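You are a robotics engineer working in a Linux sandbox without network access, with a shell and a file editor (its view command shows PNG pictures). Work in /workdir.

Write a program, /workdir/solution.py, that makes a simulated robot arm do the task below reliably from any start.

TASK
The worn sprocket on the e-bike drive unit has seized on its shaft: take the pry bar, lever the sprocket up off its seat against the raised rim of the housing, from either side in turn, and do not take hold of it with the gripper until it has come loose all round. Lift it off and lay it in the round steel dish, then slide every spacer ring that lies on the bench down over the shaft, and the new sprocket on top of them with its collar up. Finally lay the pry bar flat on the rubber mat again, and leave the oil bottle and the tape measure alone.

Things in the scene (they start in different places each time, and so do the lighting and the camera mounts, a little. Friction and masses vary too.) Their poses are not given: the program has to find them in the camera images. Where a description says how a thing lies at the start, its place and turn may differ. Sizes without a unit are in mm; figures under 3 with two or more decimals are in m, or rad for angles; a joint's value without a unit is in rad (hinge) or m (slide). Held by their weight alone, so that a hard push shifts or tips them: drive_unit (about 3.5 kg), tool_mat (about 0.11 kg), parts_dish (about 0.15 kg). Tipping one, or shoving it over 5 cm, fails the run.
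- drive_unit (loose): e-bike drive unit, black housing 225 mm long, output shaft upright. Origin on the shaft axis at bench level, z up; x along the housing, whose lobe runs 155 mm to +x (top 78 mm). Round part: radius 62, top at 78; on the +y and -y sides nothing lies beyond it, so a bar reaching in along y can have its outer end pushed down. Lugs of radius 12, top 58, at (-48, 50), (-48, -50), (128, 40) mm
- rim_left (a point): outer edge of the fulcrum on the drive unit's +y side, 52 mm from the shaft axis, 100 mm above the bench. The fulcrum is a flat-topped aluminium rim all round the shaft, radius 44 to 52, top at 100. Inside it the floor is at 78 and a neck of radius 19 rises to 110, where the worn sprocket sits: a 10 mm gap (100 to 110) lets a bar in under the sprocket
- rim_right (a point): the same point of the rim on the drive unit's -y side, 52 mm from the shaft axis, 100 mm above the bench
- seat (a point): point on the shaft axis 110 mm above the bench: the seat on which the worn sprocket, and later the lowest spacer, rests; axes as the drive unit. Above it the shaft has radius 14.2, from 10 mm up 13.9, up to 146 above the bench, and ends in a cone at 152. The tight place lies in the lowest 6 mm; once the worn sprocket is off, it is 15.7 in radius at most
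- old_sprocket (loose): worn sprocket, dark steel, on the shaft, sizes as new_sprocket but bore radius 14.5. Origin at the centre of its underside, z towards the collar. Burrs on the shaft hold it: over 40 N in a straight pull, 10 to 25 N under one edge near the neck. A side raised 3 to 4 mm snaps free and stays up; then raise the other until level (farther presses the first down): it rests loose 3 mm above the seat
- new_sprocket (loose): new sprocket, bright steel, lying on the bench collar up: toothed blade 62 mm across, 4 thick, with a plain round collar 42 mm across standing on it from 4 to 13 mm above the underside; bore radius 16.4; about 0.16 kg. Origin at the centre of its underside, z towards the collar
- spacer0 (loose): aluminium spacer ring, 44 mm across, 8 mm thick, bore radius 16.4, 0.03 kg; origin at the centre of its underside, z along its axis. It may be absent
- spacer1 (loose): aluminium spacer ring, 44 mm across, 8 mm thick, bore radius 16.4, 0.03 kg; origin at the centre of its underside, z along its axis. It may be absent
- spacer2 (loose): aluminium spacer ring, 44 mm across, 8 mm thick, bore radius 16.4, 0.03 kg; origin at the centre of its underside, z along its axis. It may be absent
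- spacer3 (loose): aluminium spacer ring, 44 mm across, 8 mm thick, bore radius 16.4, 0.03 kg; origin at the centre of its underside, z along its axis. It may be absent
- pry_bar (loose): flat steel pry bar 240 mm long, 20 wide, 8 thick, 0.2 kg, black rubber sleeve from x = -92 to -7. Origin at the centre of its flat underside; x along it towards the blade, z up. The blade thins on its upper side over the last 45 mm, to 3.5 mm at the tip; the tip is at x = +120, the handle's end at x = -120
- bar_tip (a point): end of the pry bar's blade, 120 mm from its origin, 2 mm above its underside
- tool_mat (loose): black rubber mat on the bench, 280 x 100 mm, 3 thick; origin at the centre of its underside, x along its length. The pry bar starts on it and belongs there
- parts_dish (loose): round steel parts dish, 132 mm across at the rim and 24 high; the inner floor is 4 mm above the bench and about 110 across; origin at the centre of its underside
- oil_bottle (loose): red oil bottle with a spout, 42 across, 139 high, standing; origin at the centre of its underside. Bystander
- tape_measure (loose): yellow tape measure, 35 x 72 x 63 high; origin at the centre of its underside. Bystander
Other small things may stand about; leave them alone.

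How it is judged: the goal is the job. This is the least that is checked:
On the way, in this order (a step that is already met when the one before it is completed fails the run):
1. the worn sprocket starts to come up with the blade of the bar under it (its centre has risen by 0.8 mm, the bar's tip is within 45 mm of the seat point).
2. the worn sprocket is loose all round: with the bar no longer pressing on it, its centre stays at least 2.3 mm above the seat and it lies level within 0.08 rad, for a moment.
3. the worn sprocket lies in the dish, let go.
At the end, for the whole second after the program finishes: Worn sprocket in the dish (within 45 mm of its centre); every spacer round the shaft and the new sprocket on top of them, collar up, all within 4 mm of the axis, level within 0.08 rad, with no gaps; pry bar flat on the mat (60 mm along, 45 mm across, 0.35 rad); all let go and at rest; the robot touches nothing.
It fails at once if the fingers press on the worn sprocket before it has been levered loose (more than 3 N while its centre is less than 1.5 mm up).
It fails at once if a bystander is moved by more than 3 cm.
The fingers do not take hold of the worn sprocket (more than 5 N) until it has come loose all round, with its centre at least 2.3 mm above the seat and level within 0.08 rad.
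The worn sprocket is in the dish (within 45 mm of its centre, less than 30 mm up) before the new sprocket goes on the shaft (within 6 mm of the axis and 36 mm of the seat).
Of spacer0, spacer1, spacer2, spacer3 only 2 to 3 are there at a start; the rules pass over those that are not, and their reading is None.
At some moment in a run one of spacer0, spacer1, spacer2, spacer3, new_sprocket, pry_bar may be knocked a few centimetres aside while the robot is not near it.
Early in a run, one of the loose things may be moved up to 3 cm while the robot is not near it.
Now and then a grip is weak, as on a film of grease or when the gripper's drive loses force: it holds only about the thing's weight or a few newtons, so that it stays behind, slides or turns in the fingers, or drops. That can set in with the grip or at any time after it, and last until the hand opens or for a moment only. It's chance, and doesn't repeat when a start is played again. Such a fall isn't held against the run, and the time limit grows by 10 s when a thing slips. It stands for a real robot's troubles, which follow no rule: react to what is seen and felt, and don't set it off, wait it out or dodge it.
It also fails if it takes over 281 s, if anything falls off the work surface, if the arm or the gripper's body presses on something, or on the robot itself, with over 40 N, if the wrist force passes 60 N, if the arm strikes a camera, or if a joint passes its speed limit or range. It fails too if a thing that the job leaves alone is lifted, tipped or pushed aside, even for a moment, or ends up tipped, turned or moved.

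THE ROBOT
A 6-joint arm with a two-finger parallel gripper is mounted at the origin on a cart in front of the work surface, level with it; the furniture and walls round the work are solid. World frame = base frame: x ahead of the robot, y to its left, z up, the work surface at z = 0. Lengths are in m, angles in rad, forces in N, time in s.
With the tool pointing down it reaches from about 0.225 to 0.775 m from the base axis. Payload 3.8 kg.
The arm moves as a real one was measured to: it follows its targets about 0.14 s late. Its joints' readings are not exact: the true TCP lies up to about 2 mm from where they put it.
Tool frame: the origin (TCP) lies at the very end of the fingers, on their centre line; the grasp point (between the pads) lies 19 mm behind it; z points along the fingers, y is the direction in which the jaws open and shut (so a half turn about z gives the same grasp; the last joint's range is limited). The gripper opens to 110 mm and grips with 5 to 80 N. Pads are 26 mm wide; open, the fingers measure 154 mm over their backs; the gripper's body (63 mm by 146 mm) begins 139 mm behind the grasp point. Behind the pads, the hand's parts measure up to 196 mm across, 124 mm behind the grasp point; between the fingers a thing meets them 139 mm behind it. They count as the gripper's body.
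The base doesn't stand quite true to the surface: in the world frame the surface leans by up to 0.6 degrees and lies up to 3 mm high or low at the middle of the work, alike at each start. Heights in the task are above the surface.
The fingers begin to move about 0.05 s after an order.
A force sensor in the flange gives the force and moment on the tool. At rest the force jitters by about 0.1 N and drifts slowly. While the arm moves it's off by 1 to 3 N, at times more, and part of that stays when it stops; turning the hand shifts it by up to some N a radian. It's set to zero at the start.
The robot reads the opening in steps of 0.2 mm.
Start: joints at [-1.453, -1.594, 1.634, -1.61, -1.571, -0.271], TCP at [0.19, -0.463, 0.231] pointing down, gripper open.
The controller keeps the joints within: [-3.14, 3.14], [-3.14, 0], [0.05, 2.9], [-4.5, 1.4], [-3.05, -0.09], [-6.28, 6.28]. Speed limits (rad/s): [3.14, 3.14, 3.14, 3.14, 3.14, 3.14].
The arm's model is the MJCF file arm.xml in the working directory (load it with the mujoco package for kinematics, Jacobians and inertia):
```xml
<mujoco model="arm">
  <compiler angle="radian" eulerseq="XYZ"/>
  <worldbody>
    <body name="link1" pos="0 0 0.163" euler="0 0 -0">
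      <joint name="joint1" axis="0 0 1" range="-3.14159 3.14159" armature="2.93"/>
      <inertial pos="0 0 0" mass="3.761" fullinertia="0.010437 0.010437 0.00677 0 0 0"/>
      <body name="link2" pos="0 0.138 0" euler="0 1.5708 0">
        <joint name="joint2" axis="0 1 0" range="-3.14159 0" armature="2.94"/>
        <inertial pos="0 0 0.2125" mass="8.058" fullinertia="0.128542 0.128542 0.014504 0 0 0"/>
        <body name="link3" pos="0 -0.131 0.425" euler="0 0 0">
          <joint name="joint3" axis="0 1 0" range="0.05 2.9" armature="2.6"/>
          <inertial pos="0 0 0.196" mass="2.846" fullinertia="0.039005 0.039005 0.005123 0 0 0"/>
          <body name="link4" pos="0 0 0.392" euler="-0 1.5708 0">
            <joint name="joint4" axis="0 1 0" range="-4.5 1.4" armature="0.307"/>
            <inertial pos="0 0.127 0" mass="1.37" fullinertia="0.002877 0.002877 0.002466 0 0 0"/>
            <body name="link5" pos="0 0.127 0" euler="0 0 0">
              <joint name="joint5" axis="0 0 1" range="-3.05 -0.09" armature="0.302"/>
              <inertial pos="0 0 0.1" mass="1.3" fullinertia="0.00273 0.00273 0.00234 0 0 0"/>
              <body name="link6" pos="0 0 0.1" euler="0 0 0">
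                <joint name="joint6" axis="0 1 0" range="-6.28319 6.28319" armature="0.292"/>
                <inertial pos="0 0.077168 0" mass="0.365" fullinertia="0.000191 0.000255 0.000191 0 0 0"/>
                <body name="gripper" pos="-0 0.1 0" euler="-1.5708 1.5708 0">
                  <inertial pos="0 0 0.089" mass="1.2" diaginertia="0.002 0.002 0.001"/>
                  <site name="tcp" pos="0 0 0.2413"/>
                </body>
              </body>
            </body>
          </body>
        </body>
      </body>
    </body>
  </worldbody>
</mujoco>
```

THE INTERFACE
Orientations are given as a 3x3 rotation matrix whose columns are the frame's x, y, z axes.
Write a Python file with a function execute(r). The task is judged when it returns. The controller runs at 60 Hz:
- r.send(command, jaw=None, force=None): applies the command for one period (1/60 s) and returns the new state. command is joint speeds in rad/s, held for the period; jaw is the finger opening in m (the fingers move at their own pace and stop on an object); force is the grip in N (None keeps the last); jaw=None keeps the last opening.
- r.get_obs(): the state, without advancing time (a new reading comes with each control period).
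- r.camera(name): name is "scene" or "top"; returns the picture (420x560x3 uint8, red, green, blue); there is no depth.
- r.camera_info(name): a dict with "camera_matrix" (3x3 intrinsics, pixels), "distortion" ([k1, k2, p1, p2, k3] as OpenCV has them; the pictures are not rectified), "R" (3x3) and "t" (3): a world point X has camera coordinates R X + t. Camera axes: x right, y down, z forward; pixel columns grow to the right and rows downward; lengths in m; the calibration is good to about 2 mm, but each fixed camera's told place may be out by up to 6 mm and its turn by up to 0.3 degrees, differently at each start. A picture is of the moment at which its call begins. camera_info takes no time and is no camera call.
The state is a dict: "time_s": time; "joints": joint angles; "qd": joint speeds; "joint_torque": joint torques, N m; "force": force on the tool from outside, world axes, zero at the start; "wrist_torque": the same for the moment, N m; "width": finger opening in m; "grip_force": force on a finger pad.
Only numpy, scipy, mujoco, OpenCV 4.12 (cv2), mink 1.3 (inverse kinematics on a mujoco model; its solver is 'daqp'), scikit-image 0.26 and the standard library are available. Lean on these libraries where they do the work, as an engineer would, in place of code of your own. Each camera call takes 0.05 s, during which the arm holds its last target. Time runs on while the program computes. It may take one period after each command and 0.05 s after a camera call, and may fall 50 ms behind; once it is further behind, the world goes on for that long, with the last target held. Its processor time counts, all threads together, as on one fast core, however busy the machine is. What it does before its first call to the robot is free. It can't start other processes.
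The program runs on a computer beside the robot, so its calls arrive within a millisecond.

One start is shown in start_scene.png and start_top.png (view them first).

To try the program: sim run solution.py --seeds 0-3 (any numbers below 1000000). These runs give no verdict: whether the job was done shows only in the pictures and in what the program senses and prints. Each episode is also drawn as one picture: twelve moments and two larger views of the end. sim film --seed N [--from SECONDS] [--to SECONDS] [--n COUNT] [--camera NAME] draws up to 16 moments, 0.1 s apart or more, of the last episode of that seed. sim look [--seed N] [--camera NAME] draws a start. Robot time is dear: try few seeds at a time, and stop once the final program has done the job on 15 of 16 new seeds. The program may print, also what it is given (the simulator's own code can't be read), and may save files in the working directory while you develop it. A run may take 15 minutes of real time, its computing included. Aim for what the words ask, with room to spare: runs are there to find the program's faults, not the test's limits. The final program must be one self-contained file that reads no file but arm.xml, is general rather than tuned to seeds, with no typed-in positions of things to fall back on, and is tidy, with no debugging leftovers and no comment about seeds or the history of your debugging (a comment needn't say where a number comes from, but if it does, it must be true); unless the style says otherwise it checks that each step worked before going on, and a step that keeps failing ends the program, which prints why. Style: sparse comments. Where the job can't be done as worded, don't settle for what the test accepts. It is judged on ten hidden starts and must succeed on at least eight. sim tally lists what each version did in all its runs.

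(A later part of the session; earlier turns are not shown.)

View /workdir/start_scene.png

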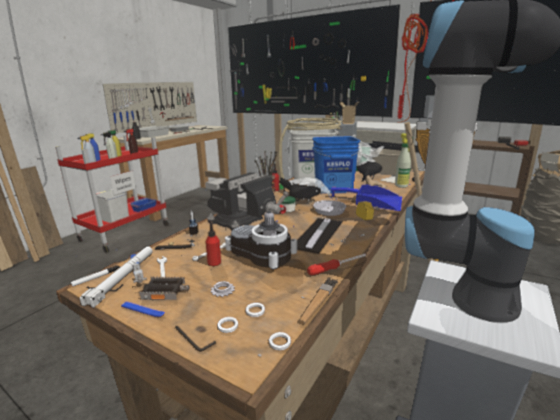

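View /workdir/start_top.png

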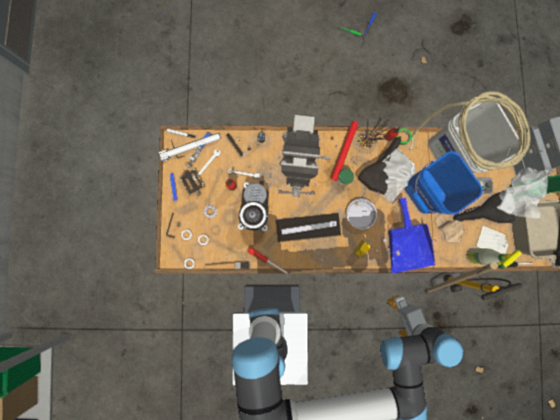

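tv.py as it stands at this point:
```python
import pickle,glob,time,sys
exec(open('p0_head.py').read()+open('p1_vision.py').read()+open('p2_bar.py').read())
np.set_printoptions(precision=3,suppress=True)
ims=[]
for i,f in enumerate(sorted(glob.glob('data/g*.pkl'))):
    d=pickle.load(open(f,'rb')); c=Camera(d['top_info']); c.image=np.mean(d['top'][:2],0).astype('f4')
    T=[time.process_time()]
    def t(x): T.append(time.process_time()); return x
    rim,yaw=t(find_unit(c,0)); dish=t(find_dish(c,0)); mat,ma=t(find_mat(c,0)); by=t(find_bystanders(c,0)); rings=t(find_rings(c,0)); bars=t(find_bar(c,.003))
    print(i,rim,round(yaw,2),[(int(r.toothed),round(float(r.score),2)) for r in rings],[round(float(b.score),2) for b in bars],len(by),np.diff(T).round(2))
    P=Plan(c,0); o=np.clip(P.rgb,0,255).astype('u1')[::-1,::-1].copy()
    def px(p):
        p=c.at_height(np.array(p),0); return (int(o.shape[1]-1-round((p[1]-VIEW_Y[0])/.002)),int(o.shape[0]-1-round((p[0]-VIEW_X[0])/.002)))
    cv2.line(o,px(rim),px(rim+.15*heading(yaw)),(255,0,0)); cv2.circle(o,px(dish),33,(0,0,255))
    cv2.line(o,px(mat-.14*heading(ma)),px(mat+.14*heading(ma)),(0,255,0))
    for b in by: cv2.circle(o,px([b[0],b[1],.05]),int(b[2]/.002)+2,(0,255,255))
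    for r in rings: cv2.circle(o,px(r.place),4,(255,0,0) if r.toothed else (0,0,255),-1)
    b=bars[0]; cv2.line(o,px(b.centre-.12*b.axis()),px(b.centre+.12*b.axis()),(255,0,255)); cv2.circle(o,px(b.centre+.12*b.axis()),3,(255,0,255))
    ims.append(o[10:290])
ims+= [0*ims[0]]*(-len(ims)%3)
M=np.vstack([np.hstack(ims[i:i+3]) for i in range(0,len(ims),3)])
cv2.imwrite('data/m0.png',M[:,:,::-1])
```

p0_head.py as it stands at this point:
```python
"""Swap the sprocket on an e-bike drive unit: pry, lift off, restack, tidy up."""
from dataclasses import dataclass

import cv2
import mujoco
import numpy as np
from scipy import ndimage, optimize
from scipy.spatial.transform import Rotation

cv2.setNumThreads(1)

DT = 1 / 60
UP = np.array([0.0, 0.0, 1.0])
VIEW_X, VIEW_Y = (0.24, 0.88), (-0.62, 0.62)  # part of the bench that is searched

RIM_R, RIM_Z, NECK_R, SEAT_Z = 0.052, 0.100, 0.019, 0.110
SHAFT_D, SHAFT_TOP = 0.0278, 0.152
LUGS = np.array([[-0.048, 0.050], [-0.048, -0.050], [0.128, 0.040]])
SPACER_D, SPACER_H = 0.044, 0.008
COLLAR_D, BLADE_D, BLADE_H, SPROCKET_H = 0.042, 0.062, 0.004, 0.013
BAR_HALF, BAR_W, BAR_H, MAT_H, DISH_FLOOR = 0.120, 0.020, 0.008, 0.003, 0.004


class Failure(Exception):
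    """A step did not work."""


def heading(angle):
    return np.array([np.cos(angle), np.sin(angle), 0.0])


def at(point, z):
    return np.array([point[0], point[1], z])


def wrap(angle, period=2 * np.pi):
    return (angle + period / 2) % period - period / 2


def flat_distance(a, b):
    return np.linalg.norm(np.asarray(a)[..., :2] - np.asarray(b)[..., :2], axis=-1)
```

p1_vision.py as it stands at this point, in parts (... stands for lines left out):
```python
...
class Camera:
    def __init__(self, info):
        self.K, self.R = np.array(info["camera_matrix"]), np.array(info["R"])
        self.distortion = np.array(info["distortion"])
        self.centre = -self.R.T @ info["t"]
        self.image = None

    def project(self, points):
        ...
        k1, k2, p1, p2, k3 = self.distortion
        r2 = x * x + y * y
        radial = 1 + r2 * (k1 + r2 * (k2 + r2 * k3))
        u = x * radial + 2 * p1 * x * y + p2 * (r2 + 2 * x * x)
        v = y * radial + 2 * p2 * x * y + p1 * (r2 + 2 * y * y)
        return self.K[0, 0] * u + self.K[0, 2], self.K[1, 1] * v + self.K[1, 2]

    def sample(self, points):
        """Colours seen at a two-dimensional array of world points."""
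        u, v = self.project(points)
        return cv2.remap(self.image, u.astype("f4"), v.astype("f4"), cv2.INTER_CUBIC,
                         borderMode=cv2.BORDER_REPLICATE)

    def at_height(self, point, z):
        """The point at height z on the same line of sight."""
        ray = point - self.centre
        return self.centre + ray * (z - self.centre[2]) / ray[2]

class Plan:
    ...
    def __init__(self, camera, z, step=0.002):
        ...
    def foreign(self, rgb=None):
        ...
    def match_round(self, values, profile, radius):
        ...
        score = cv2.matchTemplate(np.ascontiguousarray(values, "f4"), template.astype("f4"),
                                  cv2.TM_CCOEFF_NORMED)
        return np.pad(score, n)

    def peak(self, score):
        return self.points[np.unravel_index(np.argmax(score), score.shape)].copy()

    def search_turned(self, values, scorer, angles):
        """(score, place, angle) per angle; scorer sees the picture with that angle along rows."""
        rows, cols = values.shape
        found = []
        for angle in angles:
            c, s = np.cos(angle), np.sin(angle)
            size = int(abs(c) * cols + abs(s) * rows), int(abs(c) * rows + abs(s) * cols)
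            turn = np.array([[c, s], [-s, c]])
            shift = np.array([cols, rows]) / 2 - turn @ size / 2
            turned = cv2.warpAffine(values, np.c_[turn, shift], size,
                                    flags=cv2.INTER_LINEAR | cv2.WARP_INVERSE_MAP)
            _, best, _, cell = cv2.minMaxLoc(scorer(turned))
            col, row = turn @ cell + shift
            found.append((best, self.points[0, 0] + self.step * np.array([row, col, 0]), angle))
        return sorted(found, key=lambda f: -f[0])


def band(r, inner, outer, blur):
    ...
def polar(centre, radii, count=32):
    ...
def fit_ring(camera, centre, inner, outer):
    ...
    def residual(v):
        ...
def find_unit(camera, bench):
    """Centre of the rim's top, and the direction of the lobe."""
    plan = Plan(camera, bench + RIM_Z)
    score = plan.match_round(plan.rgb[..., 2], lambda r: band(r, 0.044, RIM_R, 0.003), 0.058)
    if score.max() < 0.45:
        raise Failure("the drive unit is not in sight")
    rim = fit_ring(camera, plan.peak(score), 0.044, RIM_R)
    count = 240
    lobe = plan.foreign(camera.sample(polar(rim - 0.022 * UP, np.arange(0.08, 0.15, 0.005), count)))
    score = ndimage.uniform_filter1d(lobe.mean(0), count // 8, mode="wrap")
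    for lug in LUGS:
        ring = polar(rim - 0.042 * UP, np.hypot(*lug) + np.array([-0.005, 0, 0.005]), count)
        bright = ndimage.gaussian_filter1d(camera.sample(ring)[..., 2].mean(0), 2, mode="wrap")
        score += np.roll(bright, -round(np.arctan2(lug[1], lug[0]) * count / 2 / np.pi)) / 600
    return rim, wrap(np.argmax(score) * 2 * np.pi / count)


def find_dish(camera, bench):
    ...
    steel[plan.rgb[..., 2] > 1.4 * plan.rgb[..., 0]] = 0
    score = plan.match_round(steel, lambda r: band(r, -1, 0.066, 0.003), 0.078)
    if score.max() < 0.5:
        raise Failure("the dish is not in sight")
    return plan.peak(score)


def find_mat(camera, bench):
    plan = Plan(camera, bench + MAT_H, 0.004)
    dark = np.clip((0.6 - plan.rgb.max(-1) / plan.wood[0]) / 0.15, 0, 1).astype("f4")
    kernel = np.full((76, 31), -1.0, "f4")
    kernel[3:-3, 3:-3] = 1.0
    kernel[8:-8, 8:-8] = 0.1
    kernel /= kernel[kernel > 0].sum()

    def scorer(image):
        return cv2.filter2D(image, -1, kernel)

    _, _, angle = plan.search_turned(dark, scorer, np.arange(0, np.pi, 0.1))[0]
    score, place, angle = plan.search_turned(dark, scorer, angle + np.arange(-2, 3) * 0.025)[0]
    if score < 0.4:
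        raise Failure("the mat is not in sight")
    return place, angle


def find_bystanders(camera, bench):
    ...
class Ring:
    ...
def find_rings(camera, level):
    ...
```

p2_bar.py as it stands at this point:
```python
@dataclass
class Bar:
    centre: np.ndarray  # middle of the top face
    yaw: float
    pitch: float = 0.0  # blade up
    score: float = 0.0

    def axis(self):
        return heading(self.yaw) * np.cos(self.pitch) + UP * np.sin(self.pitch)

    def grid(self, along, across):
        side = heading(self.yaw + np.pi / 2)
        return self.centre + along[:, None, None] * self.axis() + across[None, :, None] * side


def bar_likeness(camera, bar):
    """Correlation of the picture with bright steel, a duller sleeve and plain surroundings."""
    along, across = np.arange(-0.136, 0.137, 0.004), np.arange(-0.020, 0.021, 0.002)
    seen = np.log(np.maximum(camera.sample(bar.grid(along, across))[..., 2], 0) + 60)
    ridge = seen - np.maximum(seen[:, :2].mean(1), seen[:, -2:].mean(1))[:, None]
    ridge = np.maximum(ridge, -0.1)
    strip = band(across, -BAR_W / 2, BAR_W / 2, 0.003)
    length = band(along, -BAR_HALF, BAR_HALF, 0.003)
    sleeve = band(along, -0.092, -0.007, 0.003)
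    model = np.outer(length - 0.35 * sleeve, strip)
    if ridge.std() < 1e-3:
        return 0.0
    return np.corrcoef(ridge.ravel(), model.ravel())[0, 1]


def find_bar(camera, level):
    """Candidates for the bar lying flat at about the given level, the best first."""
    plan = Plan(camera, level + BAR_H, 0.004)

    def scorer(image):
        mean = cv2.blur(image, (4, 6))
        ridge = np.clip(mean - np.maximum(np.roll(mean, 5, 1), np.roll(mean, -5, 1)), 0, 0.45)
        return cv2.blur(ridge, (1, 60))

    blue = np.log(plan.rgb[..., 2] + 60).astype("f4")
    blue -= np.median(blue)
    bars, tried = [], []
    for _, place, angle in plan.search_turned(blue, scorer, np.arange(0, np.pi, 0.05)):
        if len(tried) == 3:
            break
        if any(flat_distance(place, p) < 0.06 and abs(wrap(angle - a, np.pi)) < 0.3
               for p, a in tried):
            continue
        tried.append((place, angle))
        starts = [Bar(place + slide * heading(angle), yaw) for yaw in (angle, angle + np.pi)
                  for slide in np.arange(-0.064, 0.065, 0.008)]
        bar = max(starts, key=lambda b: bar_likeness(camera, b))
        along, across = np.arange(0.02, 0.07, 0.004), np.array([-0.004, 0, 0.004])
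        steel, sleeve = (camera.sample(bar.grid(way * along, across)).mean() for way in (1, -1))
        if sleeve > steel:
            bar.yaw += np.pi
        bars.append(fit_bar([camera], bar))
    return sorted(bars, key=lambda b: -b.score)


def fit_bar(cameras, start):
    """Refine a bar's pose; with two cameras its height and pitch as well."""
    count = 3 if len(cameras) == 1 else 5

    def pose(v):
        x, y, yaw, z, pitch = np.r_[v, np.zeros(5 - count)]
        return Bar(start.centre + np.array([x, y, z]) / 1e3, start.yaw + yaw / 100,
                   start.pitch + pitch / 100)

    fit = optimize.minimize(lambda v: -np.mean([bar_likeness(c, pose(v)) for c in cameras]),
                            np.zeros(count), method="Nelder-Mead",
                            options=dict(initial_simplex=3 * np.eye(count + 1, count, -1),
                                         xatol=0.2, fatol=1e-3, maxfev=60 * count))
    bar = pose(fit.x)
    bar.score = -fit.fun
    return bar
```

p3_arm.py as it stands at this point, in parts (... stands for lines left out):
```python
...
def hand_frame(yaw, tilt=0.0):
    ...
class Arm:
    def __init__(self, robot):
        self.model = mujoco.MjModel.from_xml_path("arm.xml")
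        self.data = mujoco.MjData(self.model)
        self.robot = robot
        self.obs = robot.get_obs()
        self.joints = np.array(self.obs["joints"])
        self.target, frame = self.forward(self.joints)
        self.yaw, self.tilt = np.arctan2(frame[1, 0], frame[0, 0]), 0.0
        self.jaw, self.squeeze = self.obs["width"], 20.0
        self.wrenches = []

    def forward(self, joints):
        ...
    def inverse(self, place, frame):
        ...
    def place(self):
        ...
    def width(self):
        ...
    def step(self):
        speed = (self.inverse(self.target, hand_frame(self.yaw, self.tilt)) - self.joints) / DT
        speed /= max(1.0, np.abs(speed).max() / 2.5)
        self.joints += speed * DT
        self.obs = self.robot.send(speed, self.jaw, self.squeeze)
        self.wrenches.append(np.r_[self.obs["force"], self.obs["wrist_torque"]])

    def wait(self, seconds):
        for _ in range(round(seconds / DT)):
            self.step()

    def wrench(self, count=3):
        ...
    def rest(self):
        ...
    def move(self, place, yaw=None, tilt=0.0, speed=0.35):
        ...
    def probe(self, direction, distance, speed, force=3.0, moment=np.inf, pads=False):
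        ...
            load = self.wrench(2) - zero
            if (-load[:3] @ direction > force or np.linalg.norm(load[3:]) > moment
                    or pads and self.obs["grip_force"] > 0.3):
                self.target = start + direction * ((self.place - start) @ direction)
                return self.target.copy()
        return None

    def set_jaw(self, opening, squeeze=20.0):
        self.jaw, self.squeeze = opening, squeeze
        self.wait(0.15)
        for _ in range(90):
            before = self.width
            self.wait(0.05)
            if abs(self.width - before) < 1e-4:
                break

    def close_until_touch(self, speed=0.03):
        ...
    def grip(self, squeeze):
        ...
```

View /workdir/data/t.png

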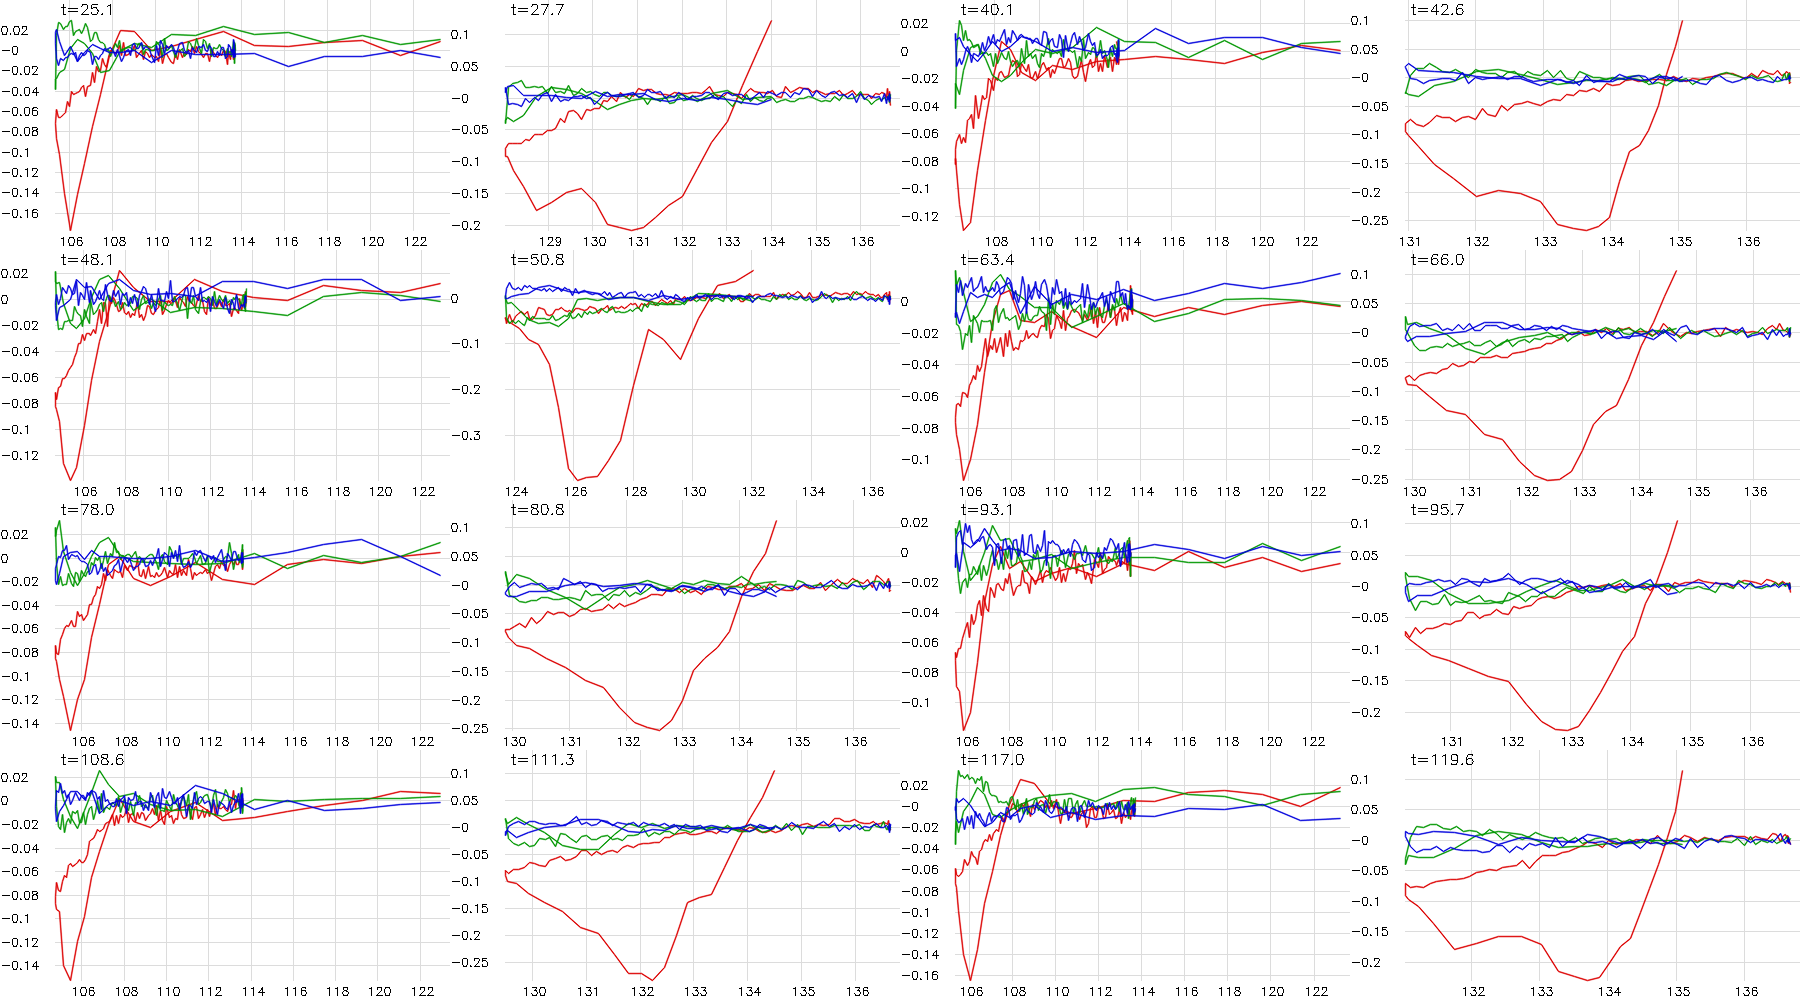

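```bash
cd /workdir; python - <<'E'
s=open('p0_head.py').read()
s=s.replace('''class Failure(Exception):
    """A step did not work."""
''','''TRAVEL_Z = 0.175  # clears the shaft and the oil bottle
LOOKOUT = np.array([0.28, 0.08, 0.22])  # the arm hides none of the work from here
BAR_GRIP_X = -0.020
TRIES = 4


class Failure(Exception):
    """The job cannot go on."""


class Retry(Exception):
    """A step did not work, but may on another try."""
''').replace("0.003, 0.004\n\n\n","0.003, 0.004\n\n")
open('p0_head.py','w').write(s)

s=open('p1_vision.py').read()
s=s.replace('''        self.image = None
''','''        self.image = None
''').replace('''    def sample(self, points):
        """Colours seen at a two-dimensional array of world points."""
        u, v = self.project(points)
        return cv2.remap(self.image, u.astype("f4"), v.astype("f4"), cv2.INTER_CUBIC,
                         borderMode=cv2.BORDER_REPLICATE)
''','''    def sample(self, points, image=None):
        """Colours seen at a two-dimensional array of world points."""
        u, v = self.project(points)
        return cv2.remap(self.image if image is None else image, u.astype("f4"), v.astype("f4"),
                         cv2.INTER_CUBIC, borderMode=cv2.BORDER_REPLICATE)

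    def change(self, points, before):
        """0 where the picture is as before, to 1 where it clearly differs."""
        difference = np.abs(self.sample(points) - self.sample(points, before)).max(-1)
        return np.clip((difference - 12) / 25, 0, 1)

    def has_moved(self, place, radius, later):
        """Whether the thing at a place is elsewhere in a later picture."""
        x, y = np.mgrid[-radius - 0.01:radius + 0.0101:0.001, -radius - 0.01:radius + 0.0101:0.001]
        points = place + np.stack([x, y, 0 * x], -1)
        patch = np.ascontiguousarray(self.sample(points)[10:-10, 10:-10, 2])
        score = cv2.matchTemplate(np.ascontiguousarray(self.sample(points, later)[..., 2]), patch,
                                  cv2.TM_CCOEFF_NORMED)
        _, best, _, cell = cv2.minMaxLoc(score)
        return best < 0.5 or flat_distance(cell, (10, 10)) > 2.5
''')
s=s.replace('''    def search_turned(''','''    def lookup(self, values, points):
        cells = (points[..., :2] - self.points[0, 0, :2]) / self.step
        return ndimage.map_coordinates(values, cells.reshape(-1, 2).T, order=1, mode="nearest")

    def search_turned(''').replace("rows, cols = values.shape\n","rows, cols = values.shape[:2]\n")
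s+='''def find_stray(camera, level, before, worn, outer, ignore):
    """A ring that is not where it was in an earlier picture, whatever it lies on."""
    plan = Plan(camera, level + 0.007)
    if worn:
        shade = np.clip((0.8 - plan.rgb[..., 0] / plan.wood[0]) / 0.15, 0, 1)
    else:
        shade = np.clip((plan.rgb[..., 2] / plan.wood[2] - 1.0) / 0.4, 0, 1)
    fresh = camera.change(plan.points, before) * plan.foreign() * shade
    score = plan.match_round(fresh, lambda r: band(r, 0.0155, outer, 0.003), outer + 0.008)
    score[cv2.blur(fresh, (20, 20)) < 0.12] = 0
    for place, radius in ignore:
        score[flat_distance(plan.points, camera.at_height(place, level)) < radius] = 0
    return plan.peak(score) if score.max() > 0.5 else None


'''
open('p1_vision.py','w').write(s)

s=open('p2_bar.py').read()
a=s.index("def find_bar"); b=s.index("def fit_bar")
s=s[:a]+'''def find_bar(camera, level, before, mat):
    """The bar as if it lay flat, either on the mat or where the picture has changed."""
    plan = Plan(camera, level + BAR_H, 0.004)
    blue = np.log(plan.rgb[..., 2] + 60)
    allowed = np.maximum(camera.change(plan.points, before), mat.covers(plan.points))

    def scorer(image):
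        mean, weight = cv2.split(cv2.blur(image, (4, 6)))
        ridge = np.clip(mean - np.maximum(np.roll(mean, 5, 1), np.roll(mean, -5, 1)), 0, 0.45)
        return cv2.blur(ridge * weight, (1, 60))

    layers = np.dstack([blue - np.median(blue), allowed]).astype("f4")
    _, place, angle = plan.search_turned(layers, scorer, np.arange(0, np.pi, 0.05))[0]
    starts = [Bar(place + slide * heading(angle), yaw) for yaw in (angle, angle + np.pi)
              for slide in np.arange(-0.064, 0.065, 0.008)]
    bar = max(starts, key=lambda b: bar_likeness(camera, b))
    along, across = np.arange(0.02, 0.07, 0.004), np.array([-0.004, 0, 0.004])
    steel, sleeve = (camera.sample(bar.grid(way * along, across)).mean() for way in (1, -1))
    if sleeve > steel:
        bar.yaw += np.pi
    return fit_bar([camera], bar)


def find_propped_bar(top, scene, flat):
    """Height and pitch of a bar that may rest on the drive unit, from both cameras."""
    heights = flat.centre[2] + np.arange(0, 0.131, 0.01)
    starts = []
    for tip_z in heights:
        for end_z in heights:
            tip = top.at_height(flat.centre + 0.11 * flat.axis(), tip_z)
            end = top.at_height(flat.centre - 0.11 * flat.axis(), end_z)
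            span = tip - end
            starts.append(Bar((tip + end) / 2, np.arctan2(span[1], span[0]),
                              np.arctan2(span[2], flat_distance(tip, end))))
    starts.sort(key=lambda b: -bar_likeness(top, b) - bar_likeness(scene, b))
    return max((fit_bar([top, scene], b) for b in starts[:3]), key=lambda b: b.score)


'''+s[b:]
open('p2_bar.py','w').write(s)

s=open('p1_vision.py').read()
s=s.replace('''def find_mat(''','''@dataclass
class Mat:
    centre: np.ndarray
    yaw: float

    def covers(self, points, along=0.14, across=0.05):
        offset = points - self.centre
        return ((np.abs(offset @ heading(self.yaw)) < along)
                & (np.abs(offset @ heading(self.yaw + np.pi / 2)) < across))


def find_mat(''').replace("    return place, angle\n","    return Mat(place, angle)\n")
open('p1_vision.py','w').write(s)

s=open('p3_arm.py').read()
s=s.replace('''        self.wrenches = []
''','''        self.held = None  # opening below which the thing in the hand is gone
        self.wrenches, self.places = [], []
''').replace('''self.obs["wrist_torque"]])
''','''self.obs["wrist_torque"]])
        self.places.append(self.place)
        if self.held is not None and self.width < self.held:
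            self.held = None
            raise Retry("it slipped out of the fingers")
''')
a=s.index("    def set_jaw")
s=s[:a]+'''    def touch_lightly(self, distance):
        """Height at which a springily held tool first meets something below, or None."""
        first = len(self.places) + round(0.25 / DT)
        if self.probe(-UP, distance, 0.008, moment=0.09) is None:
            return None
        z, moments = np.array(self.places[first:])[:, 2], np.array(self.wrenches[first:])[:, 3:]
        load = moments @ (moments[-3:].mean(0) - moments[:6].mean(0))
        onsets = np.arange(z.min() + 1e-4, z.max() + 2e-4, 1e-4)
        return max(onsets, key=lambda onset: np.corrcoef(np.maximum(onset - z, 0), load)[0, 1])

    def rise(self, z):
        if self.target[2] < z:
            self.move(at(self.target, z))

    def nearest_yaw(self, yaw):
        """The equivalent grasp that needs least turning and keeps the last joint in range."""
        yaw = self.yaw + wrap(yaw - self.yaw, np.pi)
        return yaw + np.pi * (yaw < -0.5) - np.pi * (yaw > 4.5)

'''+s[a:]
a=s.index("    def grip(")
s=s[:a]+'''    def grip(self, size, squeeze):
        self.close_until_touch(0.05)
        self.set_jaw(0.0, squeeze)
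        self.wait(0.1)
        if not size - 0.008 < self.width < size + 0.004:
            found = self.width
            self.release(size + 0.016)
            raise Retry(f"the fingers closed to {found * 1e3:.0f} mm instead of {size * 1e3:.0f}")
        self.held = self.width - 0.008

    def release(self, opening):
        self.held = None
        self.set_jaw(opening)


def hand_outline(opening):
    """Points on the outside of the fingers, their brackets and the body, in the tool frame."""
    half = opening / 2
    layers = [(0.013, half + y, z) for y in (0, 0.011, 0.022) for z in (0, 0.03, 0.06)]
    layers += [(0.016, half + 0.034, 0.09), (0.018, half + 0.043, 0.12)]
    layers += [(0.032, y, 0.158) for y in (0, 0.035, 0.073)]
    return np.array([[sx * x, sy * y, -z] for x, y, z in layers
                     for sx in (-1, 0, 1) for sy in (-1, 1)])


def clearance(points, cylinders):
    """Least gap between the points and upright cylinders (x, y, radius, top)."""
    cylinders = np.asarray(cylinders)
    beside = flat_distance(points[:, None], cylinders[None]) - cylinders[:, 2]
    return np.maximum(beside, points[:, None, 2] - cylinders[:, 3]).min()


'''
open('p3_arm.py','w').write(s)
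E
cat > p4_job.py <<'E'
# ---------------------------------------------------------------- the job

class Job:
    def __init__(self, robot):
        self.robot = robot
        self.arm = Arm(robot)
        self.top, self.scene = (Camera(robot.camera_info(name)) for name in ("top", "scene"))
        self.touches = []  # points of the bench found by touch
        self.shaft = None  # centre of the rim's top, found by touch
        self.raised = [False, False]
        self.stack = 0.0
        self.photograph()
        self.first_picture = self.top.image
        self.rim, self.unit_yaw = find_unit(self.top, 0.0)
        self.survey()
        self.spacers_due = sum(not ring.toothed for ring in self.rings)
        self.bar_yaw = self.locate_bar().yaw

    def say(self, text):
        print(f"{self.arm.obs['time_s']:6.1f} s  {text}")

    def attempt(self, name, step, tries=TRIES):
        for _ in range(tries):
            try:
                return step()
            except Retry as trouble:
                self.say(f"{name}: {trouble}")
        raise Failure(f"{name} did not work in {tries} tries")

    # ---- looking

    def picture(self, name):
        return np.mean([self.robot.camera(name) for _ in range(2)], axis=0, dtype="f4")

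    def photograph(self):
        self.top.image, self.scene.image = self.picture("top"), self.picture("scene")

    def survey(self):
        level = self.bench(self.rim)
        self.rim, self.unit_yaw = find_unit(self.top, level)
        if self.shaft is not None and flat_distance(self.rim, self.shaft) > 0.0015:
            self.say("the drive unit has moved")
            self.shaft = None
        self.mat, self.dish = find_mat(self.top, level), find_dish(self.top, level)
        self.bystanders = find_bystanders(self.top, level)
        self.rings = [ring for ring in find_rings(self.top, level)
                      if flat_distance(ring.place, self.rim) > 0.07]
        self.plan = Plan(self.top, level, 0.003)

    def look(self):
        arm = self.arm
        arm.rise(self.bench(arm.target) + TRAVEL_Z)
        arm.move(LOOKOUT, arm.nearest_yaw(np.pi / 2))
        arm.wait(0.2)
        self.photograph()
        self.survey()

    def has_moved(self, place, radius):
        return self.scene.has_moved(place, radius, self.picture("scene"))

    def locate_bar(self):
        bar = find_bar(self.top, self.bench(self.mat.centre) + MAT_H, self.first_picture, self.mat)
        line = bar.grid(np.linspace(-BAR_HALF, BAR_HALF, 25), np.zeros(1))[:, 0]
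        if clearance(line, self.housing()) < 0.012 and not self.mat.covers(bar.centre):
            bar = find_propped_bar(self.top, self.scene, bar)
        if bar.score < 0.4:
            raise Retry("the pry bar is not in sight")
        return bar

    # ---- geometry

    def bench(self, place):
        """Height of the bench, from a plane through the places touched so far."""
        if not self.touches:
            return 0.0
        points = np.array(self.touches)
        middle = points.mean(0)
        spread = points - middle
        slope = np.linalg.solve(spread[:, :2].T @ spread[:, :2] + 0.005 * np.eye(2),
                                spread[:, :2].T @ spread[:, 2])
        return middle[2] + slope @ (place - middle)[:2]

    def on_axis(self, height):
        return self.shaft + (height - RIM_Z) * UP

    def housing(self):
        parts = [(0, 0, 0.062, 0.078), (0, 0, RIM_R, RIM_Z), (0, 0, 0.031, 0.135),
                 (0, 0, 0.014, SHAFT_TOP), (0.035, 0, 0.056, 0.078), (0.068, 0, 0.056, 0.078),
                 (0.100, 0, 0.056, 0.078), (0.15, -0.025, 0.014, 0.06)]
        parts += [(x, y, 0.012, 0.058) for x, y in LUGS]
        ahead, left = heading(self.unit_yaw), heading(self.unit_yaw + np.pi / 2)
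        return [(*(self.rim + x * ahead + y * left)[:2], radius, top + self.rim[2] - RIM_Z)
                for x, y, radius, top in parts]

    def loose_things(self, apart_from=None):
        things = list(self.bystanders)
        things += [(*(self.dish + 0.060 * heading(a))[:2], 0.007, 0.024)
                   for a in np.arange(0, 2 * np.pi, 0.2)]
        for ring in self.rings:
            if apart_from is None or flat_distance(ring.place, apart_from) > 0.015:
                size = (BLADE_D / 2, SPROCKET_H) if ring.toothed else (SPACER_D / 2, SPACER_H)
                things.append((*ring.place[:2], *size))
        return things

    def clutter(self, points):
        """Share of the points that lie over something unknown."""
        unknown = self.plan.foreign() * ~self.mat.covers(self.plan.points, 0.146, 0.056)
        for place, radius in [(self.dish, 0.07)] + [(r.place, 0.034) for r in self.rings]:
            unknown[flat_distance(self.plan.points, place) < radius] = 0
        blurred = cv2.GaussianBlur(unknown, (0, 0), 2)
        return self.plan.lookup(blurred, points).reshape(len(points), -1).mean(1)

    def grasp_yaw(self, place, opening):
        yaws = np.pi / 2 + np.linspace(-np.pi / 2, np.pi / 2, 24, endpoint=False)
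        outline = hand_outline(opening)
        hands = np.array([place + outline @ hand_frame(yaw).T for yaw in yaws])
        things = self.housing() + self.loose_things(place)
        gaps = np.array([clearance(hand[hand[:, 2] < 0.15], things) for hand in hands])
        cost = (np.maximum(0.02 - gaps, 0) / 0.01) ** 2 + 0.02 * np.abs(yaws - np.pi / 2)
        cost += 3 * self.clutter(hands[:, outline[:, 2] == 0])
        return self.arm.nearest_yaw(yaws[np.argmin(cost)])

    def lever_pose(self, yaw, fulcrum, arm_length, tilt):
        return fulcrum - arm_length * (heading(yaw) * np.cos(tilt) + UP * np.sin(tilt))

    def lever_yaw(self, side):
        """Direction of the bar on one side, turned a little if something is in the way."""
        square = self.unit_yaw + np.pi / 2 + side * np.pi
        turns = np.linspace(-0.45, 0.45, 19)
        bar = np.array([[x - BAR_GRIP_X, y, 0] for x in np.linspace(-BAR_HALF, 0.09, 15)
                        for y in (-BAR_W / 2, BAR_W / 2)])
        outline = np.vstack([hand_outline(BAR_W), bar])
        length = BAR_HALF - BAR_GRIP_X + NECK_R - RIM_R
        gaps, outer = [], []
        for yaw in square + turns:
            fulcrum = self.shaft - RIM_R * heading(yaw)
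            poses = [self.lever_pose(yaw, fulcrum, length + back, tilt)
                     + outline @ hand_frame(yaw, tilt).T
                     for back, tilt in ((0.03, 0), (0, 0), (0, 0.2), (0, 0.4))]
            gaps.append(clearance(np.vstack(poses), self.loose_things()))
            outer.append(poses[-1][flat_distance(poses[-1], self.shaft) > 0.12])
        cost = (np.maximum(0.025 - np.array(gaps), 0) / 0.015) ** 2 + 4 * turns ** 2
        cost += 4 * np.array([self.clutter(points[None])[0] for points in outer])
        return square + turns[np.argmin(cost)]

    def travel(self, place, yaw, z=TRAVEL_Z):
        self.arm.rise(self.bench(self.arm.target) + TRAVEL_Z - 0.002)
        self.arm.move(at(place, self.bench(place) + z), yaw)

    # ---- finding the shaft by touch

    def centre_on_shaft(self, yaw):
        """Centre the jaws on the shaft's free end; return how far off they were."""
        arm, across = self.arm, heading(yaw + np.pi / 2)
        arm.move(arm.target, yaw)
        start = arm.target.copy()
        for _ in range(4):
            zero = arm.rest()
            opening = arm.close_until_touch()
            arm.wait(0.05)
            push = (arm.wrench() - zero)[3:] @ heading(yaw)
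            arm.jaw = max(opening, SHAFT_D) + 0.006
            if opening < SHAFT_D - 0.003:
                break
            if opening < SHAFT_D + 0.0007:
                arm.set_jaw(0.056)
                return flat_distance(arm.target, start)
            arm.move(arm.target + across * np.sign(push) * (opening - SHAFT_D) / 2)
            arm.jaw = SHAFT_D + 0.006
        arm.release(0.06)
        self.look()
        raise Retry("the fingers do not find it")

    def find_shaft(self):
        arm = self.arm
        arm.jaw = 0.064
        yaw = arm.nearest_yaw(self.unit_yaw + np.pi / 2)
        self.travel(self.rim, yaw)
        if self.has_moved(self.rim, RIM_R):
            seen = self.rim
            self.look()
            if flat_distance(seen, self.rim) > 0.002:
                raise Retry("the drive unit has moved")
            self.travel(self.rim, yaw)
        if arm.probe(-UP, TRAVEL_Z - 0.136, 0.04, force=6, pads=True) is not None:
            self.look()
            raise Retry("something is in the fingers' way")
        self.centre_on_shaft(yaw)
        other = arm.nearest_yaw(yaw + np.pi / 2)
        if self.centre_on_shaft(other) > 0.006:
            self.centre_on_shaft(yaw)
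        arm.set_jaw(0.088)
        arm.move(at(arm.target, self.rim[2] + 0.010))
        shaft = arm.probe(-UP, 0.02, 0.01, pads=True)
        if shaft is None:
            self.look()
            raise Retry("the fingers do not find the rim")
        self.shaft = shaft
        self.touches.append(shaft - RIM_Z * UP)
        self.align_cameras()
        self.say(f"shaft found at {np.round(shaft, 4)}")

    def align_cameras(self):
        """Shift both cameras so that they see the rim where the fingers felt it."""
        seen = fit_ring(self.top, self.top.at_height(self.rim, self.shaft[2]), 0.044, RIM_R)
        self.top.centre += self.shaft - seen
        self.rim = self.shaft.copy()
        starts = [self.shaft + np.array([x, y, 0]) for x in np.arange(-0.02, 0.021, 0.004)
                  for y in np.arange(-0.02, 0.021, 0.004)]
        start = max(starts, key=lambda p: np.diff(self.scene.sample(
            polar(p, [0.039, 0.048]))[..., 2].mean(1))[0])
        seen = fit_ring(self.scene, start, 0.044, RIM_R)
        ray = (seen - self.scene.centre) / np.linalg.norm(seen - self.scene.centre)
        self.scene.centre += self.shaft - seen - ray * (ray @ (self.shaft - seen))

    def know_shaft(self):
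        if self.shaft is None:
            self.attempt("finding the shaft", self.find_shaft)
            self.look()

    # ---- the pry bar

    def take_bar(self):
        arm = self.arm
        bar = self.locate_bar()
        place = bar.centre + BAR_GRIP_X * bar.axis()
        yaw = (bar.yaw + 1.0) % (2 * np.pi) - 1.0
        arm.jaw = 0.044
        self.travel(place, yaw)
        propped = place[2] - self.bench(place) > 0.022
        arm.move(place + 0.018 * UP, tilt=bar.pitch * propped)
        if propped:
            floor = arm.probe(-UP, 0.018 + BAR_H + 0.003, 0.015, pads=True)
        else:
            floor = arm.probe(-UP, 0.04, 0.015, pads=True)
            if floor is None or floor[2] > self.bench(place) + MAT_H + 0.006:
                raise Retry("the fingers did not get down beside the bar")
            if self.mat.covers(place):
                self.touches.append(floor - MAT_H * UP)
        if floor is not None:
            arm.move(floor + 0.0006 * UP, tilt=arm.tilt)
        arm.grip(BAR_W, 70)
        tip = bar.centre + BAR_HALF * bar.axis()
        if propped and flat_distance(tip, self.rim) < 0.045:
            self.withdraw_bar()
        arm.rise(self.bench(place) + TRAVEL_Z)

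    def withdraw_bar(self):
        """Level the bar on the rim and draw it out from under the sprocket."""
        arm = self.arm
        arm.move(at(arm.target, self.rim[2] + 0.002), speed=0.08)
        back = 0.045 + BAR_HALF - BAR_GRIP_X - flat_distance(arm.target, self.rim)
        arm.move(arm.target - max(back, 0) * heading(arm.yaw), speed=0.08)

    def lay_bar(self):
        arm = self.arm
        yaw = (self.bar_yaw + wrap(self.mat.yaw - self.bar_yaw, np.pi) + 1.0) % (2 * np.pi) - 1.0
        self.travel(self.mat.centre + BAR_GRIP_X * heading(yaw), yaw)
        if arm.probe(-UP, TRAVEL_Z - 0.014, 0.045, force=7) is not None:
            self.say("the bar met something on the way down")
        arm.probe(-UP, arm.target[2] - self.bench(arm.target) + 0.004, 0.012, force=4)
        arm.release(0.04)

    def lever(self, yaw, height, angle):
        """Swing the bar about the rim's outer edge and back."""
        arm = self.arm
        fulcrum = at(self.shaft - RIM_R * heading(yaw), height)
        length = (fulcrum - arm.target) @ heading(yaw)
        arm.move(self.lever_pose(yaw, fulcrum, length, 0))
        zero = arm.rest()
        while arm.tilt < angle and np.linalg.norm((arm.wrench() - zero)[:3]) < 20:
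            arm.tilt += (0.3 if arm.tilt < 0.16 else 0.12) * DT
            arm.target = self.lever_pose(yaw, fulcrum, length, arm.tilt)
            arm.step()
        arm.wait(0.35)
        while arm.tilt > 0:
            arm.tilt = max(arm.tilt - 0.35 * DT, 0)
            arm.target = self.lever_pose(yaw, fulcrum, length, arm.tilt)
            arm.step()

    def work_side(self, yaw, angle):
        """Lever one side, if an angle is given; return how far that side then stands up."""
        arm, inward = self.arm, heading(yaw)
        reach = BAR_HALF - BAR_GRIP_X

        def tip_at(radius, z):
            return at(self.shaft - (reach + radius) * inward, z)

        def touch(what, distance):
            z = arm.touch_lightly(distance)
            if z is None:
                raise Retry(f"the blade does not find the {what}")
            return z

        self.travel(tip_at(0.041, 0), yaw)
        if arm.probe(-UP, arm.target[2] - self.shaft[2] - 0.008, 0.045, force=7) is not None:
            raise Retry("the bar met something on the way down")
        rim = touch("rim", 0.016)
        arm.move(at(arm.target, rim + 0.001))
        neck = arm.probe(inward, 0.034, 0.012, moment=0.3)
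        if neck is None or abs((self.shaft - neck) @ inward - NECK_R - reach) > 0.008:
            raise Retry("the blade does not get in under the sprocket")
        print('   rim',rim-self.shaft[2],'reach err',(self.shaft - neck) @ inward - NECK_R - reach,'yaw',yaw-self.unit_yaw) #DEV
        reach = (self.shaft - neck) @ inward - NECK_R
        if angle:
            arm.move(neck - 0.002 * inward)
            self.lever(yaw, rim - 0.002, angle)
            arm.move(at(arm.target, rim + 0.001))
        arm.move(tip_at(RIM_R - 0.005, rim + 0.003))
        base = touch("rim", 0.010)
        if abs(base - rim) > 0.002:
            raise Retry("the bar has slipped in the fingers")
        collar = base + SEAT_Z + SPROCKET_H - RIM_Z
        arm.move(at(arm.target, collar + 0.007))
        arm.move(tip_at(0.0168, collar + 0.007))
        lift = touch("collar", 0.014) - collar
        arm.move(at(arm.target, collar + 0.008))
        print('   base',base-rim) #DEV
        return lift

    def loosen(self):
        """Lever the sides in turn until both have been measured up with no levering between."""
        self.know_shaft()
        self.take_bar()
        if self.has_moved(self.shaft, RIM_R):
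            self.say("checking the drive unit's place")
            self.look()
            if self.shaft is None:
                raise Retry("the shaft has to be found again")
        yaws = [self.lever_yaw(side) for side in (0, 1)]
        side, checked, extra = int(self.raised[0] and not self.raised[1]), set(), 0.0
        for _ in range(7):
            angle = 0.0
            if not self.raised[side]:
                angle = (0.33 if self.raised[1 - side] else 0.38) + extra
                checked.clear()
            lift = self.work_side(yaws[side], angle)
            self.say(f"side {side + 1} {'levered' if angle else 'checked'}: {lift * 1e3:.1f} mm up")
            self.raised[side] = lift > 0.0022
            if self.raised[side]:
                checked.add(side)
                if len(checked) == 2:
                    return
                side, extra = 1 - side, 0.0
            elif angle and extra:
                break
            elif angle:
                extra = 0.05
        raise Retry("the sprocket does not stay up")

    def free_sprocket(self):
        try:
            self.loosen()
        except Retry:
            if self.arm.held is not None:
                if self.arm.target[2] < self.rim[2] + 0.015:
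                    self.withdraw_bar()
                self.put_bar_away()
            else:
                self.arm.release(0.04)
            self.look()
            raise
        self.put_bar_away()

    def put_bar_away(self):
        try:
            self.lay_bar()
        except Retry as trouble:
            self.say(f"laying the bar down: {trouble}")

    def tidy_bar(self):
        self.look()
        bar = self.locate_bar()
        if (self.mat.covers(bar.centre, 0.035, 0.028) and bar.score > 0.7
                and abs(wrap(bar.yaw - self.mat.yaw, np.pi)) < 0.2):
            return
        self.take_bar()
        self.lay_bar()
        raise Retry("the bar was not straight on the mat and has been laid again")

    # ---- rings

    def take_ring(self, place, toothed, level):
        """Pick up a spacer, or a sprocket by its collar; return how far it hangs below the TCP."""
        arm = self.arm
        size, step = (COLLAR_D, BLADE_H) if toothed else (SPACER_D, 0.0)
        arm.jaw = size + 0.013
        yaw = self.grasp_yaw(at(place, level), arm.jaw)
        self.travel(place, yaw)
        if self.has_moved(place, 0.028) and flat_distance(place, self.doubted) > 0.003:
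            self.doubted = place
            raise Retry("it may have been moved")
        arm.move(at(place, level + 0.022))
        floor = arm.probe(-UP, 0.030, 0.015, pads=True)
        if floor is None or floor[2] > level + step + 0.0055:
            raise Retry("the fingers did not get down beside it")
        if not toothed and level == self.bench(place):
            self.touches.append(floor)
        print('   floor',floor[2]-level,'yaw',yaw) #DEV
        if floor[2] < level + step / 2 - 0.001:
            floor[2] += step
        arm.move(floor + 0.0006 * UP)
        arm.grip(size, 40 if toothed else 25)
        arm.move(arm.target + 0.02 * UP)
        return step + 0.0006

    def find_dropped(self, before, worn, outer):
        """Place of a ring that fell, and the level of what it lies on; None if there is none."""
        level = self.bench(self.rim)
        ignore = [(self.on_axis(0.12), 0.025)] + [(ring.place, 0.02) for ring in self.rings]
        place = find_stray(self.top, level, before, worn, outer, ignore)
        if place is None:
            return None
        for top in (RIM_Z, 0.078):
            high = self.top.at_height(place, level + top + 0.007)
            tops = [part for part in self.housing() if abs(part[3] - level - top) < 0.002]
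            if any(flat_distance(high, part) < part[2] for part in tops):
                return high, level + top
        if flat_distance(place, self.dish) < 0.05:
            return place, self.bench(place) + DISH_FLOOR
        return place, self.bench(place) + MAT_H * self.mat.covers(place)

    def feel_stack(self, start, stop=-0.004, speed=0.015):
        """Height above the seat at which the fingertips beside the shaft meet something."""
        arm = self.arm
        arm.rise(self.on_axis(SEAT_Z + start)[2])
        if flat_distance(arm.target, self.shaft) > 0.02:
            self.travel(self.shaft, arm.nearest_yaw(self.unit_yaw))
        arm.set_jaw(0.035)
        arm.move(self.on_axis(SEAT_Z + start))
        top = arm.probe(-UP, start - stop, speed, force=4)
        return None if top is None else top[2] - self.on_axis(SEAT_Z)[2]

    def lift_worn_sprocket(self, height):
        arm = self.arm
        arm.jaw = COLLAR_D + 0.012
        self.travel(self.shaft, arm.nearest_yaw(self.unit_yaw))
        arm.move(self.on_axis(SEAT_Z + height + SPROCKET_H + 0.004))
        if arm.probe(-UP, 0.0115, 0.015, pads=True) is not None:
            raise Retry("the fingers did not get down beside the collar")
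        arm.grip(COLLAR_D, 40)
        if arm.probe(UP, self.on_axis(SHAFT_TOP + 0.008)[2] - arm.target[2], 0.03, 18) is not None:
            arm.release(COLLAR_D + 0.012)
            raise Retry("it catches on the shaft")
        return 0.0055

    def lay_in_dish(self, hang):
        arm = self.arm
        floor = at(self.dish, self.bench(self.dish) + DISH_FLOOR + hang)
        self.travel(floor, self.grasp_yaw(floor, 0.05))
        arm.move(floor + 0.03 * UP)
        if arm.probe(-UP, 0.04, 0.02, force=4) is None:
            self.say("the dish's floor was not felt")
        arm.release(COLLAR_D + 0.008)

    def remove_worn_sprocket(self):
        self.look()
        self.know_shaft()
        before, stray, height = self.top.image, None, 0.003
        for _ in range(TRIES + 1):
            try:
                if stray is None:
                    hang = self.lift_worn_sprocket(height)
                else:
                    hang = self.take_ring(stray[0], True, stray[1])
                self.lay_in_dish(hang)
            except Retry as trouble:
                self.say(f"moving the worn sprocket: {trouble}")
                self.arm.release(self.arm.width + 0.012)
            self.look()
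            self.know_shaft()
            stray = self.find_dropped(before, True, 0.028)
            if stray is not None and flat_distance(stray[0], self.dish) < 0.03:
                self.say("the worn sprocket lies in the dish")
                return
            if stray is None:
                top = self.feel_stack(0.06, SPROCKET_H + 0.0018)
                if top is None:
                    self.raised = [False, False]
                    self.look()
                    self.attempt("levering", self.free_sprocket)
                height = 0.003 if top is None else top - SPROCKET_H
        raise Failure("the worn sprocket could not be brought to the dish")

    def thread(self, hang):
        """Lower the ring in the hand over the shaft, as far as it goes, and let go."""
        arm = self.arm
        yaw = arm.nearest_yaw(self.unit_yaw)
        above = self.on_axis(SHAFT_TOP + hang + 0.003)
        self.travel(above, yaw)
        way = 0.0
        for shift in (0, 0.003, 0.006, -0.003, -0.006, 0.009, -0.009):
            arm.move(above + way * shift * heading(yaw))
            zero = arm.rest()
            if arm.probe(-UP, 0.016, 0.015, force=3.5) is None:
                break
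            load = arm.wrench() - zero
            print('   cone',shift,arm.target-above,load[:3]@heading(yaw),load[3:]@heading(yaw-np.pi/2),load[2]) #DEV
            way = way or np.sign(load[3:] @ heading(yaw - np.pi / 2))
            arm.move(at(arm.target, above[2]))
        else:
            self.set_down(hang)
            raise Retry("it does not go over the shaft")
        bottom = self.on_axis(SEAT_Z + self.stack + hang)[2]
        if arm.target[2] > bottom:
            arm.probe(-UP, arm.target[2] - bottom + 0.003, 0.018, force=4)
        print('   down to',arm.target[2]-bottom) #DEV
        arm.release(0.056)

    def set_down(self, hang):
        """Lay the ring in the hand on the clearest part of the bench near the drive unit."""
        spots = polar(self.rim, [0.13, 0.17], 24).reshape(-1, 3)
        spots = spots[flat_distance(spots, np.zeros(2)) < 0.7]
        areas = np.array([polar(at(s, self.bench(s)), [0.0, 0.03, 0.06], 12).reshape(-1, 3)
                          for s in spots])
        things = self.housing() + self.loose_things()
        cost = self.clutter(areas) + [clearance(area, things) < 0 for area in areas]
        spot = spots[np.argmin(cost)]
        floor = at(spot, self.bench(spot) + hang)
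        self.travel(floor, self.grasp_yaw(floor, 0.056))
        self.arm.move(floor + 0.03 * UP)
        self.arm.probe(-UP, 0.036, 0.02, force=4)
        self.arm.release(0.056)

    def seat_ring(self, thickness, start):
        """Whether the stack has grown by this ring; one that hangs is centred until it drops."""
        arm = self.arm
        for _ in range(TRIES):
            top = self.feel_stack(start)
            print('   stack',top,self.stack+thickness) #DEV
            if top is None or top < self.stack + thickness / 2:
                return False
            if top < self.stack + thickness + 0.0015:
                self.stack += thickness
                return True
            self.say(f"the ring hangs {(top - self.stack - thickness) * 1e3:.1f} mm high")
            start = top + 0.005
            arm.move(self.on_axis(SEAT_Z + start))
            for _ in range(2):
                arm.set_jaw(0.066)
                arm.move(arm.target, arm.nearest_yaw(arm.yaw + np.pi / 2))
                arm.probe(-UP, arm.target[2] - self.on_axis(SEAT_Z + top - 0.006)[2], 0.02,
                          pads=True)
                arm.close_until_touch(0.05)
                arm.set_jaw(0.036, 10)
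            arm.set_jaw(0.056)
        raise Failure("a ring does not go down the shaft")

    def fit_ring(self, toothed):
        thickness = SPROCKET_H if toothed else SPACER_H
        found = [ring for ring in self.rings if ring.toothed == toothed]
        if found:
            place = max(found, key=lambda ring: ring.score).place
            level = self.bench(place)
            place = self.top.at_height(place, level + 0.007)
        else:
            stray = self.find_dropped(self.cleared_picture, False, 0.028 if toothed else 0.022)
            if stray is None:
                self.look()
                raise Retry("it is not in sight")
            place, level = stray
        picked = False
        try:
            hang = self.take_ring(place, toothed, level)
            picked = True
            if level > self.bench(place) + 0.05:
                self.set_down(hang)
                raise Retry("it has been fetched down from the housing")
            self.thread(hang)
            start = self.arm.target[2] - hang - self.on_axis(SEAT_Z)[2] + thickness + 0.004
        except Retry as trouble:
            near = picked and flat_distance(self.arm.target, self.shaft) < 0.05
            self.arm.release(max(self.arm.width, 0.056))
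            if not near:
                self.look()
                raise
            self.say(f"over the shaft: {trouble}")
            start = 0.06
        seated = self.seat_ring(thickness, start)
        self.look()
        if not seated:
            raise Retry("it is not on the shaft")

    def run(self):
        self.doubted = np.zeros(3)
        self.attempt("levering", self.free_sprocket)
        self.remove_worn_sprocket()
        self.cleared_picture = self.top.image
        fitted = 0
        while fitted < self.spacers_due or any(not ring.toothed for ring in self.rings):
            self.know_shaft()
            self.attempt("fitting a spacer", lambda: self.fit_ring(False), TRIES + 1)
            fitted += 1
            self.say(f"spacer {fitted} is on")
        self.know_shaft()
        self.attempt("fitting the new sprocket", lambda: self.fit_ring(True), TRIES + 1)
        self.say("the new sprocket is on")
        self.attempt("tidying the pry bar", self.tidy_bar)
        self.say("done")


def execute(r):
    try:
        Job(r).run()
    except (Failure, Retry) as reason:
        print(f"Stopped: {reason}")
E
cat > mk.sh <<'E'
cat p0_head.py p1_vision.py p2_bar.py p3_arm.py p4_job.py > all.txt
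grep -v '#DEV' all.txt > solution.py; cat all.txt rec.py > dev.py
E
sh mk.sh; time sim run dev.py --seeds 0-1
```

```text
seed 0: ran (139.26 s, 3.99 s of it while the program computed)
  peaks (forces smoothed over 0.04 s; joint_speed as a share of its limit): {'wrist_N': 9.1, 'joint_speed': 0.68}
  printed:
      13.7 s  shaft found at [0.5815 0.1437 0.1   ]
       rim 0.0023145442644764147 reach err 5.38493096483017e-05 yaw 1.4207963267948966
       base 0.00011093031818848464
      38.2 s  side 1 levered: 4.0 mm up
       rim 0.0015131360798904953 reach err -0.0005714032640898037 yaw 4.812388980384689
       base -0.0016667361044754858
      55.2 s  side 2 levered: 3.7 mm up
       rim 0.0012136994209354518 reach err 7.707584010119284e-05 yaw 1.4207963267948966
       base 7.511010475634572e-05
      68.2 s  side 1 checked: 2.5 mm up
      94.2 s  the worn sprocket lies in the dish
       floor 0.00023096531663257267 yaw 1.5707963267948966
       down to 0.00675714383492329
       stack 0.007088969969248418 0.008
     110.0 s  spacer 1 is on
     115.5 s  fitting a spacer: the fingers did not get down beside it
     120.9 s  fitting a spacer: the fingers did not get down beside it
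     126.5 s  fitting a spacer: the fingers did not get down beside it
     132.0 s  fitting a spacer: the fingers did not get down beside it
     137.4 s  fitting a spacer: the fingers did not get down beside it
    Stopped: fitting a spacer did not work in 5 tries
    log data/r7633134168.pkl
seed 1: ran (154.47 s, 4.19 s of it while the program computed)
  peaks (forces smoothed over 0.04 s; joint_speed as a share of its limit): {'wrist_N': 11.97, 'joint_speed': 0.61}
  printed:
      14.3 s  shaft found at [0.5261 0.1527 0.1   ]
       rim 0.0022108705187364602 reach err -0.0037622109891594646 yaw 1.5207963267948965
       base -0.00020718056094098936
      39.1 s  side 1 levered: 3.9 mm up
       rim 0.0011673727179431076 reach err -0.005550915376815901 yaw 4.61238898038469
       base 0.00022609690485052292
      56.3 s  side 2 levered: 3.4 mm up
       rim 0.0020238146130451967 reach err -0.0037618859106514357 yaw 1.5207963267948965
       base 7.785507948762649e-06
      69.3 s  side 1 checked: 3.1 mm up
      94.2 s  the worn sprocket lies in the dish
       floor 0.00048004674987372825 yaw 1.5707963267948966
       down to 0.004486456667270822
       stack 0.007550835020713145 0.008
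     109.6 s  spacer 1 is on
       floor -2.2721028546281944e-05 yaw 1.1780972450961724
       down to -0.0005350231801617839
       stack 0.015532470356409353 0.016
     124.4 s  spacer 2 is on
       floor -1.740963334485087e-05 yaw 1.1780972450961724
       down to -0.0006854373312734363
       stack 0.023605204619852868 0.024
     138.7 s  spacer 3 is on
       floor 0.004233100130431877 yaw 1.5707963267948966
       down to -0.00047116605803182443
       stack 0.036567971773234634 0.037
     151.9 s  the new sprocket is on
     152.6 s  done
    log data/r7709788279.pkl
seed 0 drawn, picture: /workdir/pics/film_26_0.png
seed 1 drawn, picture: /workdir/pics/film_26_1.png
2 run

real	9m12.008s
user	0m0.042s
sys	0m0.008s
```

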